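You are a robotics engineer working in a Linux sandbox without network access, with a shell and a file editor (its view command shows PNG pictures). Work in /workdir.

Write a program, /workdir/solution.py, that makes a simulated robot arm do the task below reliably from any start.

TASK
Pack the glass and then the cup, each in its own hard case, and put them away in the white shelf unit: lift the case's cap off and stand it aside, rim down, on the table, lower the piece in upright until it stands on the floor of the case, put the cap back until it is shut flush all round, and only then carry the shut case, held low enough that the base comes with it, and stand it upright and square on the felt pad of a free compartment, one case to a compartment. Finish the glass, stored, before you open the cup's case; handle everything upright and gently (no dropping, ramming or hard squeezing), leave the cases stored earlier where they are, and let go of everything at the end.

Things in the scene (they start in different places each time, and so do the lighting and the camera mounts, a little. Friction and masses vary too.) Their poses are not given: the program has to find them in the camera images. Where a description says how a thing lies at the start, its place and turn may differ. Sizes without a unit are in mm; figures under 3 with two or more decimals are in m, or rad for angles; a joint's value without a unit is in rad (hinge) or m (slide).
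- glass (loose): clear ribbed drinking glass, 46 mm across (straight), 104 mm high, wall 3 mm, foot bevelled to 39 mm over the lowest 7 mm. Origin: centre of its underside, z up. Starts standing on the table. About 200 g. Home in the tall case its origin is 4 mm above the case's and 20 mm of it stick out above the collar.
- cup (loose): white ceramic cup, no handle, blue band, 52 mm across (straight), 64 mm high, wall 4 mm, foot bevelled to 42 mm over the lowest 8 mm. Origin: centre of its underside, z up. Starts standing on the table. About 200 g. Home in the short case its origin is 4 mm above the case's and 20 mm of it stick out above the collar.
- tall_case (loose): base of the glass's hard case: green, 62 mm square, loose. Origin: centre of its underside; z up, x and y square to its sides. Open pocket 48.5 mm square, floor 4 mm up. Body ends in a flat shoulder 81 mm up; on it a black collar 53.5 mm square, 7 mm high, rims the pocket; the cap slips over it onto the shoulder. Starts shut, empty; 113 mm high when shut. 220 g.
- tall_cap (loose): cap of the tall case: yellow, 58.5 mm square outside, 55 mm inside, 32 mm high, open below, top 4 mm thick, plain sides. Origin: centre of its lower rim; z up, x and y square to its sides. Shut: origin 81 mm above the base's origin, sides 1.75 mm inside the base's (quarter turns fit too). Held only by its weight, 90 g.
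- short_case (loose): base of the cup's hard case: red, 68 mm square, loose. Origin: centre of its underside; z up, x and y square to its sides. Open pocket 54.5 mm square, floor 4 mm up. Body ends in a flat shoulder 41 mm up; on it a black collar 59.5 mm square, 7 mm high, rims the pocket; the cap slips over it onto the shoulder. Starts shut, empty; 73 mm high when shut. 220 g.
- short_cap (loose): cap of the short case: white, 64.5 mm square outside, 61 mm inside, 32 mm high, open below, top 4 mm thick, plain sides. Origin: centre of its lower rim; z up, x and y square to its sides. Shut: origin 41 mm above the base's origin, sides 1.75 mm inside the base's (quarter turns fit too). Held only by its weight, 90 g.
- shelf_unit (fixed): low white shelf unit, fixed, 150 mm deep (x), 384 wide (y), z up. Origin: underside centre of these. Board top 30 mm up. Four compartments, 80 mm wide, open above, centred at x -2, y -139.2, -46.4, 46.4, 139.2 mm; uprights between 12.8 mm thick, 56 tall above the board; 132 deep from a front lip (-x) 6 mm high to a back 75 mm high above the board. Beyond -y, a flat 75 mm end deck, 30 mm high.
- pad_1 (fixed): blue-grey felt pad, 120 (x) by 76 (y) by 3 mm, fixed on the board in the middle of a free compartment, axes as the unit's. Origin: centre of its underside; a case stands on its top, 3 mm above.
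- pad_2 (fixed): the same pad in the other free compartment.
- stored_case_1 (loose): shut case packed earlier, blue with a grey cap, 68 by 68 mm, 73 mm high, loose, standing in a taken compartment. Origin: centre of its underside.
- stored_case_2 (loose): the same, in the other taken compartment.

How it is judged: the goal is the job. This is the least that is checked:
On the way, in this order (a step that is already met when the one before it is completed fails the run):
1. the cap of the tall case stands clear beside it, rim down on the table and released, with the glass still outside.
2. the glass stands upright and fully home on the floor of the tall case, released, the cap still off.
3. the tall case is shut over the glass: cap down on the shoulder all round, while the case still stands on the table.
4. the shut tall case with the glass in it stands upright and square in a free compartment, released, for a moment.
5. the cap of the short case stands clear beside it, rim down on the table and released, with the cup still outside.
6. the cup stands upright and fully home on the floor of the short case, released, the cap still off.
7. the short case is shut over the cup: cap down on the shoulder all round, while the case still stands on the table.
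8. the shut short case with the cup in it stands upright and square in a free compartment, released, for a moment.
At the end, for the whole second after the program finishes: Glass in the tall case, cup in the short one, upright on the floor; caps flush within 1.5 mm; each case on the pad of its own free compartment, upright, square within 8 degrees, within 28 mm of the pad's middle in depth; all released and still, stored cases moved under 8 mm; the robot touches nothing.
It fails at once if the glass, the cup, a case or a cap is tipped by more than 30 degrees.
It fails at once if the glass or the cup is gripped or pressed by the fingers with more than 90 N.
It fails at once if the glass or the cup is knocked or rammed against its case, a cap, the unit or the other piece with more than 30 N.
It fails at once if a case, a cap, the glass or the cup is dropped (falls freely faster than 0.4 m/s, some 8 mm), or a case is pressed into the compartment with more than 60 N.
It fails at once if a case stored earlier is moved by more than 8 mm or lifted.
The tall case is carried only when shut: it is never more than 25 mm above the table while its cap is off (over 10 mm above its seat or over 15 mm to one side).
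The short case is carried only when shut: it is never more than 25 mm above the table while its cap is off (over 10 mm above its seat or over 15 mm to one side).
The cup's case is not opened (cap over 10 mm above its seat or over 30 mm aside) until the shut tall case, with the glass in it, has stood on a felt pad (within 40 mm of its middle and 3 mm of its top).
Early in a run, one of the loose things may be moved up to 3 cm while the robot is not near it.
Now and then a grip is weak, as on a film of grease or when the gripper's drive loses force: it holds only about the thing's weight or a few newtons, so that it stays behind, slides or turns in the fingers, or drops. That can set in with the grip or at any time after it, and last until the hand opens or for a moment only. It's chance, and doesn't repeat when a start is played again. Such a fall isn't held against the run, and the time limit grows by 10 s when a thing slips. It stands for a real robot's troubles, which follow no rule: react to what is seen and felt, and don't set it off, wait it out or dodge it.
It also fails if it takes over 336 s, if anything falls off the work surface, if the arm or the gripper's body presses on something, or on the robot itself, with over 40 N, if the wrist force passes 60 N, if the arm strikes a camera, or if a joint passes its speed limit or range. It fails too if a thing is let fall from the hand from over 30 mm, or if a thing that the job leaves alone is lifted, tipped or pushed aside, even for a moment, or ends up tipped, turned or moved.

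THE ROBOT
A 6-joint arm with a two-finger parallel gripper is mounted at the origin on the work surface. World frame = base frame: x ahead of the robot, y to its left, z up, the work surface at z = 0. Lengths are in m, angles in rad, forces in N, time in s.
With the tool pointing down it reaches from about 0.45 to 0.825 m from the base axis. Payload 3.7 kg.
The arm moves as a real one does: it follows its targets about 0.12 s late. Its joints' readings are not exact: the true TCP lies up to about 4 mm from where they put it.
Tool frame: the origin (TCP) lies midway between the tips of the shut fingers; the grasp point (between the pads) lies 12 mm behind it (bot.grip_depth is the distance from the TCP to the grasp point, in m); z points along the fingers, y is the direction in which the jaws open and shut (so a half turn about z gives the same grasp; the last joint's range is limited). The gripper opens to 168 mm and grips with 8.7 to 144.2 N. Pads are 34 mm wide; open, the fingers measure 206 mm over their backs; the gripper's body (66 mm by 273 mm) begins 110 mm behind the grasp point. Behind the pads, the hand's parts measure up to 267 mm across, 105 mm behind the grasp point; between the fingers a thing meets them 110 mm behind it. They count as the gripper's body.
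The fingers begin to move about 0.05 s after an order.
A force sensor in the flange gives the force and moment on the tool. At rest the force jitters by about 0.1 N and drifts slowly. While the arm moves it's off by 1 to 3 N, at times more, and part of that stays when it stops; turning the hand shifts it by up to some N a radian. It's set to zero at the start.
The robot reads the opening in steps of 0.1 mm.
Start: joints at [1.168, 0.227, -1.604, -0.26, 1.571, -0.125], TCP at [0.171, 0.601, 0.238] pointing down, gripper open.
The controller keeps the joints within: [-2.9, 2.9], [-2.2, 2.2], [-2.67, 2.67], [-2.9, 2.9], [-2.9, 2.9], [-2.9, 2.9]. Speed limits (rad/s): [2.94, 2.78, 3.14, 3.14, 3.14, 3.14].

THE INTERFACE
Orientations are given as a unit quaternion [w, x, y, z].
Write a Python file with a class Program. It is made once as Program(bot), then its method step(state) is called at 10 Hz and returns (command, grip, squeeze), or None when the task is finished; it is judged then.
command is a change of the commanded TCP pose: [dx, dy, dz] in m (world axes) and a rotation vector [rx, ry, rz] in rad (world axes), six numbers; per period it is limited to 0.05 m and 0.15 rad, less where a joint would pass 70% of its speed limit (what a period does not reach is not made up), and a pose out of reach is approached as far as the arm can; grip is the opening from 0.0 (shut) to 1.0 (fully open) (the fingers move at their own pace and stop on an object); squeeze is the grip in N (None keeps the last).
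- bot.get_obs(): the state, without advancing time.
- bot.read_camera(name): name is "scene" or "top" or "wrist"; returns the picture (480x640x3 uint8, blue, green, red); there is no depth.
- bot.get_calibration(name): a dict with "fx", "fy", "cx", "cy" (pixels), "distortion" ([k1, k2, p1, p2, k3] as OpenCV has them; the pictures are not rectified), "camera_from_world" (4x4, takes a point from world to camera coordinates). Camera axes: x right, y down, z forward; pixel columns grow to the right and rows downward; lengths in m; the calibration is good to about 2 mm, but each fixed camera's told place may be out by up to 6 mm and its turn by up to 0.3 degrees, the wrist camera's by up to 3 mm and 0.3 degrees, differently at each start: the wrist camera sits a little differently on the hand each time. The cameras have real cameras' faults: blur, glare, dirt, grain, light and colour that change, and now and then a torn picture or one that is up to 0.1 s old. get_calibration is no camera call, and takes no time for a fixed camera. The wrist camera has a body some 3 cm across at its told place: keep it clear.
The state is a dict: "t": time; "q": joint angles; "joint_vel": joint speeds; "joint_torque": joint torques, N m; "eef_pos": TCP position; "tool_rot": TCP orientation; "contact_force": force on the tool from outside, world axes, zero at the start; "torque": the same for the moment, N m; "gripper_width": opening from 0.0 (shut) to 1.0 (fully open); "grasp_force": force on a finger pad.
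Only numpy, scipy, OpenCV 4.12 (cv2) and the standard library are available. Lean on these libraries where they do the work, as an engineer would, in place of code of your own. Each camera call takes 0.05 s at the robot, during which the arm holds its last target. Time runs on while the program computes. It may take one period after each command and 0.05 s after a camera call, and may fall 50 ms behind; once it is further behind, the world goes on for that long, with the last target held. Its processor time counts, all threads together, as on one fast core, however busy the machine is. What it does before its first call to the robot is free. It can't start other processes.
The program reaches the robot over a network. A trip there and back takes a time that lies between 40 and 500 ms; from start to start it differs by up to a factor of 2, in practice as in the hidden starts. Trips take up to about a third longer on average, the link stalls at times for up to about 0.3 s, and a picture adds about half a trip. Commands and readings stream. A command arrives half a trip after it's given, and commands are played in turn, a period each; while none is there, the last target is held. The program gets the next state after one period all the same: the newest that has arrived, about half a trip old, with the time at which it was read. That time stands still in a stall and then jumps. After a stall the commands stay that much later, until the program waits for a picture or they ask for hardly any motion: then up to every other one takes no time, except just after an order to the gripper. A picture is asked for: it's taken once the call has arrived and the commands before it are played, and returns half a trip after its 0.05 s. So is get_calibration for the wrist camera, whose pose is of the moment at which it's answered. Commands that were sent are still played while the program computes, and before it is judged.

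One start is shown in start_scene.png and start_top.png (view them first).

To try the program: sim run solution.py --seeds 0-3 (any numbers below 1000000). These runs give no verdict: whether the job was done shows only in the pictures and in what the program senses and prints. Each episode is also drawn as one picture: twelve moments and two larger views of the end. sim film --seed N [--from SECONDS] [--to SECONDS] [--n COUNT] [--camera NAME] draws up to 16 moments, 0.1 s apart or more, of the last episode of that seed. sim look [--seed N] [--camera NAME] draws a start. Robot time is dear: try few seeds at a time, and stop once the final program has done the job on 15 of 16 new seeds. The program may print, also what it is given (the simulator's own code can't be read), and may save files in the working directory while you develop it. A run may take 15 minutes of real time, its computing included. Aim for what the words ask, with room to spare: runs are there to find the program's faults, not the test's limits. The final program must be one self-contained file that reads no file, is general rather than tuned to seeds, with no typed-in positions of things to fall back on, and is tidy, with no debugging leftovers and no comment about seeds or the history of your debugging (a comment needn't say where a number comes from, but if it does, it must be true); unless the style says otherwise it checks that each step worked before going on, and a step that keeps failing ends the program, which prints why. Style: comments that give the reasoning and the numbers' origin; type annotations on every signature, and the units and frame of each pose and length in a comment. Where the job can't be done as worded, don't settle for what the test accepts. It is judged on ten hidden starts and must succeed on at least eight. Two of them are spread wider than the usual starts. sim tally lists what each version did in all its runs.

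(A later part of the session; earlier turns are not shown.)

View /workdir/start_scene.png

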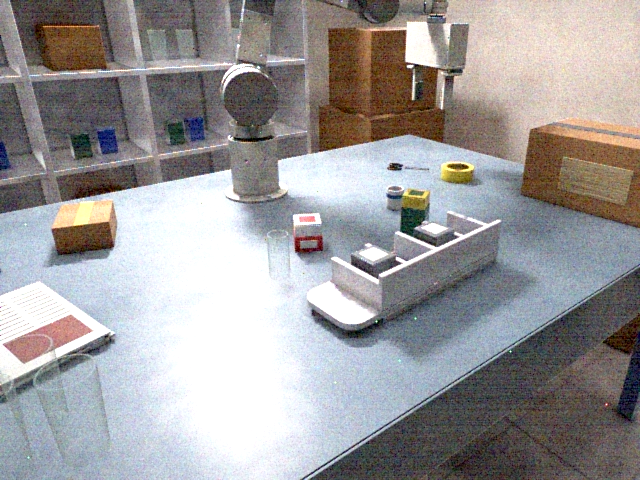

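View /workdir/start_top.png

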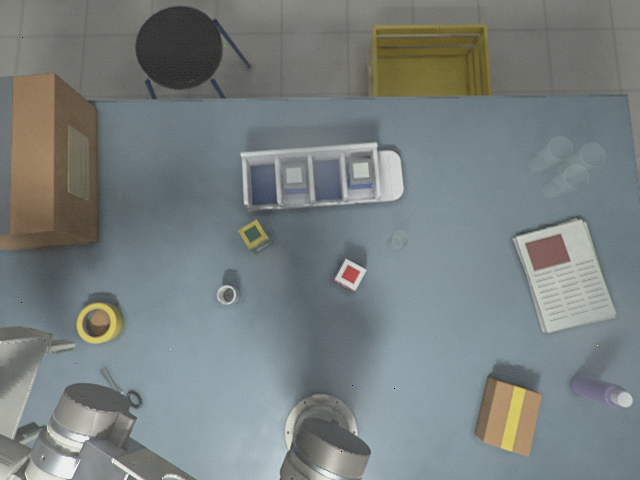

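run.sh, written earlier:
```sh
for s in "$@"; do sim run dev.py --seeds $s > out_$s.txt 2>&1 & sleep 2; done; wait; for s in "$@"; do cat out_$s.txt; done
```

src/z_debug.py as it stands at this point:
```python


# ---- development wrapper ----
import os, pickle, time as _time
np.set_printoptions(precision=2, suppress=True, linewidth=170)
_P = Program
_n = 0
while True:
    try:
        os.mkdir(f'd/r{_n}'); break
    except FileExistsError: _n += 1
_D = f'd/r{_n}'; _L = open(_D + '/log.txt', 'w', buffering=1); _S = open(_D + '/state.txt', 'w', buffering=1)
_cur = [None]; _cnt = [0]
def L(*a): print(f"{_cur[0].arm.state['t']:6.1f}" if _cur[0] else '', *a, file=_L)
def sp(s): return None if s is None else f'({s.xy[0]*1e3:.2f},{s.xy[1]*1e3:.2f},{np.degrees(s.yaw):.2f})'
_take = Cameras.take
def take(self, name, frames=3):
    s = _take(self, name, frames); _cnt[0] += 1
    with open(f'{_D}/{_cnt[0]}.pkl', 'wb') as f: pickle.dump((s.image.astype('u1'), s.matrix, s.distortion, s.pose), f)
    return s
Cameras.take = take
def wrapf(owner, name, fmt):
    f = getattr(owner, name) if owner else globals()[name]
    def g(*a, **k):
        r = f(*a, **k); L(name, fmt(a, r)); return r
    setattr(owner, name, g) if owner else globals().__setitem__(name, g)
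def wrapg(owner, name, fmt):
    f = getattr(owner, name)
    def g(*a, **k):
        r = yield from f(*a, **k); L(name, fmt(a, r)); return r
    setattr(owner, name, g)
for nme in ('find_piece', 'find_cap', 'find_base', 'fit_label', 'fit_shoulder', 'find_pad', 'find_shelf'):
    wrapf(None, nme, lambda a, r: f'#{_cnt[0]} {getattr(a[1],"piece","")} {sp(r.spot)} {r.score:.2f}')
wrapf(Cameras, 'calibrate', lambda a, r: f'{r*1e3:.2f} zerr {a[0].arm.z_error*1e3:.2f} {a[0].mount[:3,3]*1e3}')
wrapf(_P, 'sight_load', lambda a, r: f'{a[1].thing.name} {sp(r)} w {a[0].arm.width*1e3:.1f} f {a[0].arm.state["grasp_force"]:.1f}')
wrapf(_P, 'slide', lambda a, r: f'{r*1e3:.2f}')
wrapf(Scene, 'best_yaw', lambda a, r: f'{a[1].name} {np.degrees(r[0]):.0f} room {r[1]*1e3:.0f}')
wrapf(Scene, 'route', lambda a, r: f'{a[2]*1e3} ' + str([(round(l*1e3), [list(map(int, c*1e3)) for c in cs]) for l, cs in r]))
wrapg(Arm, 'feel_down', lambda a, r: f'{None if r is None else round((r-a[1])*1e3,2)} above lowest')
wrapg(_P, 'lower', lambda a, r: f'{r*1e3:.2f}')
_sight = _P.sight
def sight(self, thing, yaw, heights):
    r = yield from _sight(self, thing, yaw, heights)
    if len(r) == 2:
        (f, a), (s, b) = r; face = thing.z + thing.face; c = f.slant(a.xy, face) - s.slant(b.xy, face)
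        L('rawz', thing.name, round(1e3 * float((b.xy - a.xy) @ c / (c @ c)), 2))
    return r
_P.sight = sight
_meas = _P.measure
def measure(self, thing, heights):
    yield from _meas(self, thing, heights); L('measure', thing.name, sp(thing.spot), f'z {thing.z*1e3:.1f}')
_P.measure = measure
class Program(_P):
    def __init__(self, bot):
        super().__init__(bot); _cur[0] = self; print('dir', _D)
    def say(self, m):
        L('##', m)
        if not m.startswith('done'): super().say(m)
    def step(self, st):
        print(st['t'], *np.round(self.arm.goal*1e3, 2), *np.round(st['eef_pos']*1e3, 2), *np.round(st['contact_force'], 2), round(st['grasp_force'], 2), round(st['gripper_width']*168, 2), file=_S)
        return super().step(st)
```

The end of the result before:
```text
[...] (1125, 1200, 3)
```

```bash
cd /workdir && sh run.sh 104 105 106 107 && sh run.sh 108 109 110 111
```

```text
seed 104: ran (260.3 s, 5.05 s of it while the program computed)
  peaks (forces smoothed over 0.04 s; joint_speed as a share of its limit): {'wrist_N': 20.52, 'joint_speed': 0.49}
  printed:
    dir d/r19
      48.6 s  setback in 'open the tall case': the grip on the tall case's cap is not sound (58.6 mm wide, 6.9 N)
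     123.5 s  setback in 'store the tall case': the tall case's base slipped: it has moved in the fingers
     164.5 s  setback in 'open the short case': the short case's cap slipped: it has moved in the fingers
     258.4 s  both cases are packed and stored
seed 104 drawn, picture: /workdir/pics/film_45_104.png
1 run
seed 105: ran (218.43 s, 4.53 s of it while the program computed)
  peaks (forces smoothed over 0.04 s; joint_speed as a share of its limit): {'wrist_N': 14.97, 'joint_speed': 0.49}
  printed:
    dir d/r20
     216.6 s  both cases are packed and stored
seed 105 drawn, picture: /workdir/pics/film_46_105.png
1 run
seed 106: ran (232.3 s, 4.67 s of it while the program computed)
  peaks (forces smoothed over 0.04 s; joint_speed as a share of its limit): {'wrist_N': 9.71, 'joint_speed': 0.48}
  printed:
    dir d/r21
     100.0 s  setback in 'shut the tall case': the grip on the tall case's cap is not sound (58.6 mm wide, 3.3 N)
     230.5 s  both cases are packed and stored
seed 106 drawn, picture: /workdir/pics/film_47_106.png
1 run
seed 107: ran (239.32 s, 5.92 s of it while the program computed)
  peaks (forces smoothed over 0.04 s; joint_speed as a share of its limit): {'wrist_N': 11.78, 'joint_speed': 0.52}
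  printed:
    dir d/r22
     161.8 s  setback in 'put the cup in': the cup shows from one side only
     237.5 s  both cases are packed and stored
seed 107 drawn, picture: /workdir/pics/film_48_107.png
1 run
seed 108: ran (218.67 s, 4.53 s of it while the program computed)
  peaks (forces smoothed over 0.04 s; joint_speed as a share of its limit): {'wrist_N': 13.29, 'joint_speed': 0.49}
  printed:
    dir d/r23
     216.8 s  both cases are packed and stored
seed 108 drawn, picture: /workdir/pics/film_49_108.png
1 run
seed 109: ran (254.38 s, 5.19 s of it while the program computed)
  peaks (forces smoothed over 0.04 s; joint_speed as a share of its limit): {'wrist_N': 11.25, 'joint_speed': 0.47}
  printed:
    dir d/r24
     220.0 s  setback in 'store the short case': the grip on the short case's base is not sound (68.0 mm wide, 5.4 N)
     252.5 s  both cases are packed and stored
seed 109 drawn, picture: /workdir/pics/film_50_109.png
1 run
seed 110: ran (216.89 s, 4.65 s of it while the program computed)
  peaks (forces smoothed over 0.04 s; joint_speed as a share of its limit): {'wrist_N': 12.34, 'joint_speed': 0.49}
  printed:
    dir d/r25
     151.9 s  setback in 'put the cup in': the grip on the cup is not sound (50.6 mm wide, 15.3 N)
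     215.0 s  both cases are packed and stored
seed 110 drawn, picture: /workdir/pics/film_51_110.png
1 run
seed 111: ran (216.43 s, 5.01 s of it while the program computed)
  peaks (forces smoothed over 0.04 s; joint_speed as a share of its limit): {'wrist_N': 12.68, 'joint_speed': 0.49}
  printed:
    dir d/r26
     214.5 s  both cases are packed and stored
seed 111 drawn, picture: /workdir/pics/film_52_111.png
1 run
```

```bash
cd /workdir && cat > ends.py <<'EOF'
import cv2,glob,sys,numpy as np
t=[]
for s in sys.argv[1:]:
    f=sorted(glob.glob(f'pics/film_*_{s}.png'),key=lambda p:int(p.split('_')[1]))[-1]; im=cv2.imread(f)
    a=cv2.resize(im[450+60:675-30,900+60:1200-60],(400,300),interpolation=cv2.INTER_CUBIC)
    b=cv2.resize(im[675:,:600],(400,300),interpolation=cv2.INTER_AREA)
    c=np.hstack([a,b]); cv2.putText(c,s,(5,290),0,0.9,(0,0,255),2); t.append(c)
if len(t)%2: t.append(t[0]*0)
cv2.imwrite('m.png',np.vstack([np.hstack(t[i:i+2]) for i in range(0,len(t),2)]))
EOF
python3 ends.py 101 102 103 104 105 106 107 108 109 110 111; for r in 19 20 21 22 23 24 25 26; do echo r$r; grep -E "setback|lower|rawz|calibrate 0" d/r$r/log.txt | tr -s ' ' | sed "s/ above lowest//;s/ case's//" | tr '\n' '|'; echo; done; echo; awk '$1>145 && $1<175' d/r22/log.txt; echo;  awk '$1>112 && $1<140' d/r19/log.txt
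```

View /workdir/m.png

```text
r19
 29.1 calibrate 0.17 zerr -1.95 [ 93.08 2.9 -218.15]| 41.5 rawz tall cap 0.1| 48.6 ## setback in 'open the tall case': the grip on the tall cap is not sound (58.6 mm wide, 6.9 N)| 51.8 rawz tall cap -0.15| 63.4 lower 0.26| 88.0 lower 0.23| 93.2 rawz glass -1.49| 107.8 lower 0.08| 112.9 rawz tall cap -0.28| 120.5 lower 0.13| 123.5 ## setback in 'store the tall case': the tall base slipped: it has moved in the fingers| 126.7 rawz tall cap -0.41| 141.9 lower -0.39| 147.8 rawz tall cap -1.1| 152.4 rawz short cap -0.91| 162.4 lower 0.00| 164.5 ## setback in 'open the short case': the short cap slipped: it has moved in the fingers| 167.9 rawz short cap -0.82| 179.8 lower -0.27| 211.3 lower 0.28| 216.7 rawz cup -1.55| 231.6 lower 0.25| 236.9 rawz short cap -0.7| 252.8 lower -0.10| 258.4 rawz short cap -0.37|
r20
 29.1 calibrate 0.15 zerr -1.83 [ 91.07 -0.35 -218.54]| 40.0 rawz tall cap -0.73| 51.6 lower 0.14| 79.4 lower 0.24| 84.6 rawz glass -0.67| 99.1 lower 0.32| 104.2 rawz tall cap -0.93| 118.0 lower -0.21| 123.4 rawz tall cap -0.8| 127.9 rawz short cap -0.29| 138.3 lower 0.20| 170.2 lower 0.28| 175.4 rawz cup -1.82| 189.4 lower 0.30| 194.4 rawz short cap 0.03| 211.0 lower 0.30| 216.6 rawz short cap -0.77|
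r21
 28.4 calibrate 0.13 zerr -2.38 [ 91.34 1.39 -217.93]| 38.8 rawz tall cap -0.26| 50.0 lower -0.11| 87.5 lower 0.00| 92.5 rawz glass -0.53| 100.0 ## setback in 'shut the tall case': the grip on the tall cap is not sound (58.6 mm wide, 3.3 N)| 115.0 lower 0.43| 120.0 rawz tall cap -0.04| 140.8 lower -0.03| 146.3 rawz tall cap -0.47| 150.3 rawz short cap 0.27| 161.4 lower 0.23| 186.9 lower 0.78| 192.2 rawz cup -0.64| 206.6 lower 0.21| 211.9 rawz short cap 0.51| 225.0 lower -0.20| 230.5 rawz short cap -0.16|
r22
 29.0 calibrate 0.12 zerr -2.12 [ 91.66 1.14 -219.74]| 42.5 rawz tall cap -0.33| 53.6 lower -0.09| 84.5 lower 0.14| 89.5 rawz glass -1.49| 102.9 lower 0.39| 108.0 rawz tall cap -0.98| 122.9 lower 0.20| 128.3 rawz tall cap -0.23| 132.4 rawz short cap -0.34| 143.8 lower -0.01| 161.8 ## setback in 'put the cup in': the cup shows from one side only| 173.0 rawz cup -4.96| 194.1 lower 0.23| 199.4 rawz cup -1.27| 213.5 lower 0.38| 218.6 rawz short cap 0.72| 232.2 lower -0.10| 237.5 rawz short cap -0.79|
r23
 27.4 calibrate 0.13 zerr -1.97 [ 93.49 2. -220.27]| 41.2 rawz tall cap -0.86| 52.6 lower 0.12| 83.4 lower 0.32| 88.7 rawz glass -1.12| 103.2 lower 0.36| 108.1 rawz tall cap -0.72| 122.2 lower -0.21| 127.7 rawz tall cap -1.42| 132.2 rawz short cap 0.59| 143.3 lower 0.20| 172.6 lower 0.28| 177.9 rawz cup -1.09| 192.2 lower 0.35| 197.3 rawz short cap 0.19| 211.4 lower -0.47| 216.8 rawz short cap -1.41|
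r24
 30.6 calibrate 0.15 zerr -2.48 [ 90.99 -0.51 -218.45]| 42.6 rawz tall cap 0.16| 53.9 lower 0.50| 93.3 lower 0.62| 98.7 rawz glass -1.17| 112.8 lower -0.13| 117.8 rawz tall cap -0.59| 131.6 lower 0.78| 136.8 rawz tall cap 0.35| 141.5 rawz short cap -0.42| 153.2 lower -0.11| 187.0 lower -0.35| 192.3 rawz cup -0.62| 206.6 lower 0.49| 212.1 rawz short cap 0.52| 220.0 ## setback in 'store the short case': the grip on the short base is not sound (68.0 mm wide, 5.4 N)| 223.4 rawz short cap -0.05| 247.1 lower 0.49| 252.5 rawz short cap 0.34|
r25
 30.2 calibrate 0.16 zerr -2.04 [ 93.29 1.86 -217.26]| 40.5 rawz tall cap -0.19| 51.9 lower -0.16| 76.6 lower -0.20| 81.7 rawz glass -1.13| 95.4 lower 0.36| 100.7 rawz tall cap -0.33| 114.6 lower -0.37| 119.8 rawz tall cap -0.71| 124.3 rawz short cap -0.19| 135.2 lower 0.48| 151.9 ## setback in 'put the cup in': the grip on the cup is not sound (50.6 mm wide, 15.3 N)| 171.1 lower -0.27| 176.3 rawz cup -1.48| 190.2 lower -0.20| 195.5 rawz short cap 0.41| 209.7 lower -0.12| 215.0 rawz short cap -0.71|
r26
 30.6 calibrate 0.15 zerr -2.03 [ 92.6 1.37 -218.51]| 41.7 rawz tall cap -0.19| 53.2 lower 0.47| 79.6 lower 0.27| 84.7 rawz glass -1.28| 99.0 lower 0.14| 104.1 rawz tall cap -0.31| 118.5 lower -0.26| 123.9 rawz tall cap -0.47| 132.4 rawz short cap -0.89| 144.4 lower -0.02| 169.1 lower 0.19| 174.8 rawz cup -0.85| 188.7 lower 0.56| 194.1 rawz short cap -0.68| 209.1 lower -0.19| 214.5 rawz short cap -0.81|

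 147.6 find_base #42 cup (404.13,-191.63,31.18) 0.95
 147.6 fit_shoulder #42 cup (404.29,-191.65,31.26) 1.00
 147.6 best_yaw short case's cap -59 room 22
 149.7 find_cap #43 cup (430.65,-309.75,-58.82) 0.98
 149.7 fit_label #43 cup (430.54,-309.86,-58.85) 1.00
 149.7 measure short case's cap (430.54,-309.86,-58.85) z 0.0
 149.7 ## done: open the short case
 149.7 best_yaw cup -28 room 461
 153.9 find_piece #44 cup (314.37,624.06,0.00) 0.54
 153.9 find_piece #44 cup (314.17,623.53,0.00) 0.56
 155.4 find_piece #45 cup (313.62,626.87,0.00) 0.56
 157.1 find_piece #46 cup (321.06,622.16,0.00) 0.32
 159.4 find_piece #47 cup (313.37,627.63,0.00) 0.11
 161.8 find_piece #48 cup (307.82,636.45,0.00) 0.41
 161.8 ## setback in 'put the cup in': the cup shows from one side only
 161.8 best_yaw cup 123 room 514
 163.6 find_piece #49 cup (313.19,628.08,0.00) 0.41
 163.6 find_piece #49 cup (314.96,626.30,0.00) 0.44
 163.6 find_piece #49 cup (317.56,630.30,0.00) 0.43
 163.6 find_piece #49 cup (313.19,628.08,0.00) 0.41
 163.6 find_piece #49 cup (314.96,626.30,0.00) 0.44
 163.6 find_piece #49 cup (317.56,630.30,0.00) 0.43
 166.6 find_piece #50 cup (506.54,194.24,0.00) 0.48
 171.2 find_piece #51 cup (507.71,202.94,0.00) 0.74
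 173.0 find_piece #52 cup (503.60,202.49,0.00) 0.88
 173.0 rawz cup -4.96
 173.0 measure cup (507.73,203.04,0.00) z 0.0
 173.0 best_yaw cup 112 room 58
 173.0 best_yaw cup 112 room 47

 112.9 find_cap #34 glass (477.72,-37.94,-78.66) 0.98
 112.9 fit_label #34 glass (477.66,-38.00,-78.92) 1.00
 112.9 rawz tall case's cap -0.28
 112.9 measure tall case's cap (477.63,-37.90,-78.66) z 81.0
 112.9 ## done: shut the tall case
 112.9 measure tall case's cap (477.63,-37.90,-78.66) z 81.0
 112.9 best_yaw tall case's base -79 room 57
 114.6 fit_label #35 glass (477.63,-38.28,-78.72) 1.00
 114.6 sight_load tall case's base (0.27,-0.25,-0.06) w 74.0 f 0.0
 117.2 fit_label #36 glass (478.22,-38.20,-78.59) 1.00
 117.2 sight_load tall case's base (0.36,0.48,0.07) w 62.0 f 22.0
 117.8 route [477.63 -37.9 ] [(58, [[527, 242]])]
 118.4 fit_label #37 glass (478.19,-39.44,-78.58) 1.00
 118.4 sight_load tall case's base (1.62,0.30,0.08) w 62.0 f 22.0
 118.4 fit_label #38 glass (478.17,-39.45,-78.58) 1.00
 118.4 sight_load tall case's base (1.64,0.32,0.08) w 62.0 f 22.0
 118.4 slide 2.28
 120.5 feel_down 5.39 above lowest
 120.5 fit_label #39 glass (478.95,-39.60,-78.62) 1.00
 120.5 sight_load tall case's base (1.61,0.23,0.03) w 62.0 f 22.0
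 120.5 fit_label #40 glass (478.95,-39.61,-78.62) 1.00
 120.5 sight_load tall case's base (1.63,0.24,0.03) w 62.0 f 22.0
 120.5 slide 2.26
 120.5 lower 0.13
 123.5 ## setback in 'store the tall case': the tall case's base slipped: it has moved in the fingers
 123.5 best_yaw tall case's cap -79 room 75
 124.8 find_cap #41 glass (478.93,-37.93,-78.66) 0.98
 124.8 fit_label #41 glass (479.02,-37.94,-78.52) 1.00
 126.7 find_cap #42 glass (479.09,-37.95,-78.52) 0.98
 126.7 fit_label #42 glass (479.02,-38.08,-78.78) 1.00
 126.7 rawz tall case's cap -0.41
 126.7 measure tall case's cap (479.02,-37.94,-78.52) z 81.0
 126.7 best_yaw tall case's base -79 room 55
 129.3 fit_label #43 glass (479.05,-38.28,-78.53) 1.00
 129.3 sight_load tall case's base (0.25,-0.15,-0.01) w 74.0 f 0.0
 131.8 fit_label #44 glass (479.67,-38.38,-78.48) 1.00
 131.8 sight_load tall case's base (0.43,0.41,0.04) w 62.0 f 22.0
 132.4 route [479.02 -37.94] [(58, [[527, 242]])]
 133.0 fit_label #45 glass (479.55,-38.36,-78.48) 1.00
 133.0 sight_load tall case's base (0.44,0.40,0.04) w 62.0 f 22.0
 133.0 slide 0.02
 136.1 fit_label #46 glass (527.53,241.29,-94.97) 1.00
 136.1 sight_load tall case's base (0.49,0.47,-0.03) w 62.0 f 22.0
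 136.1 slide 0.10
```

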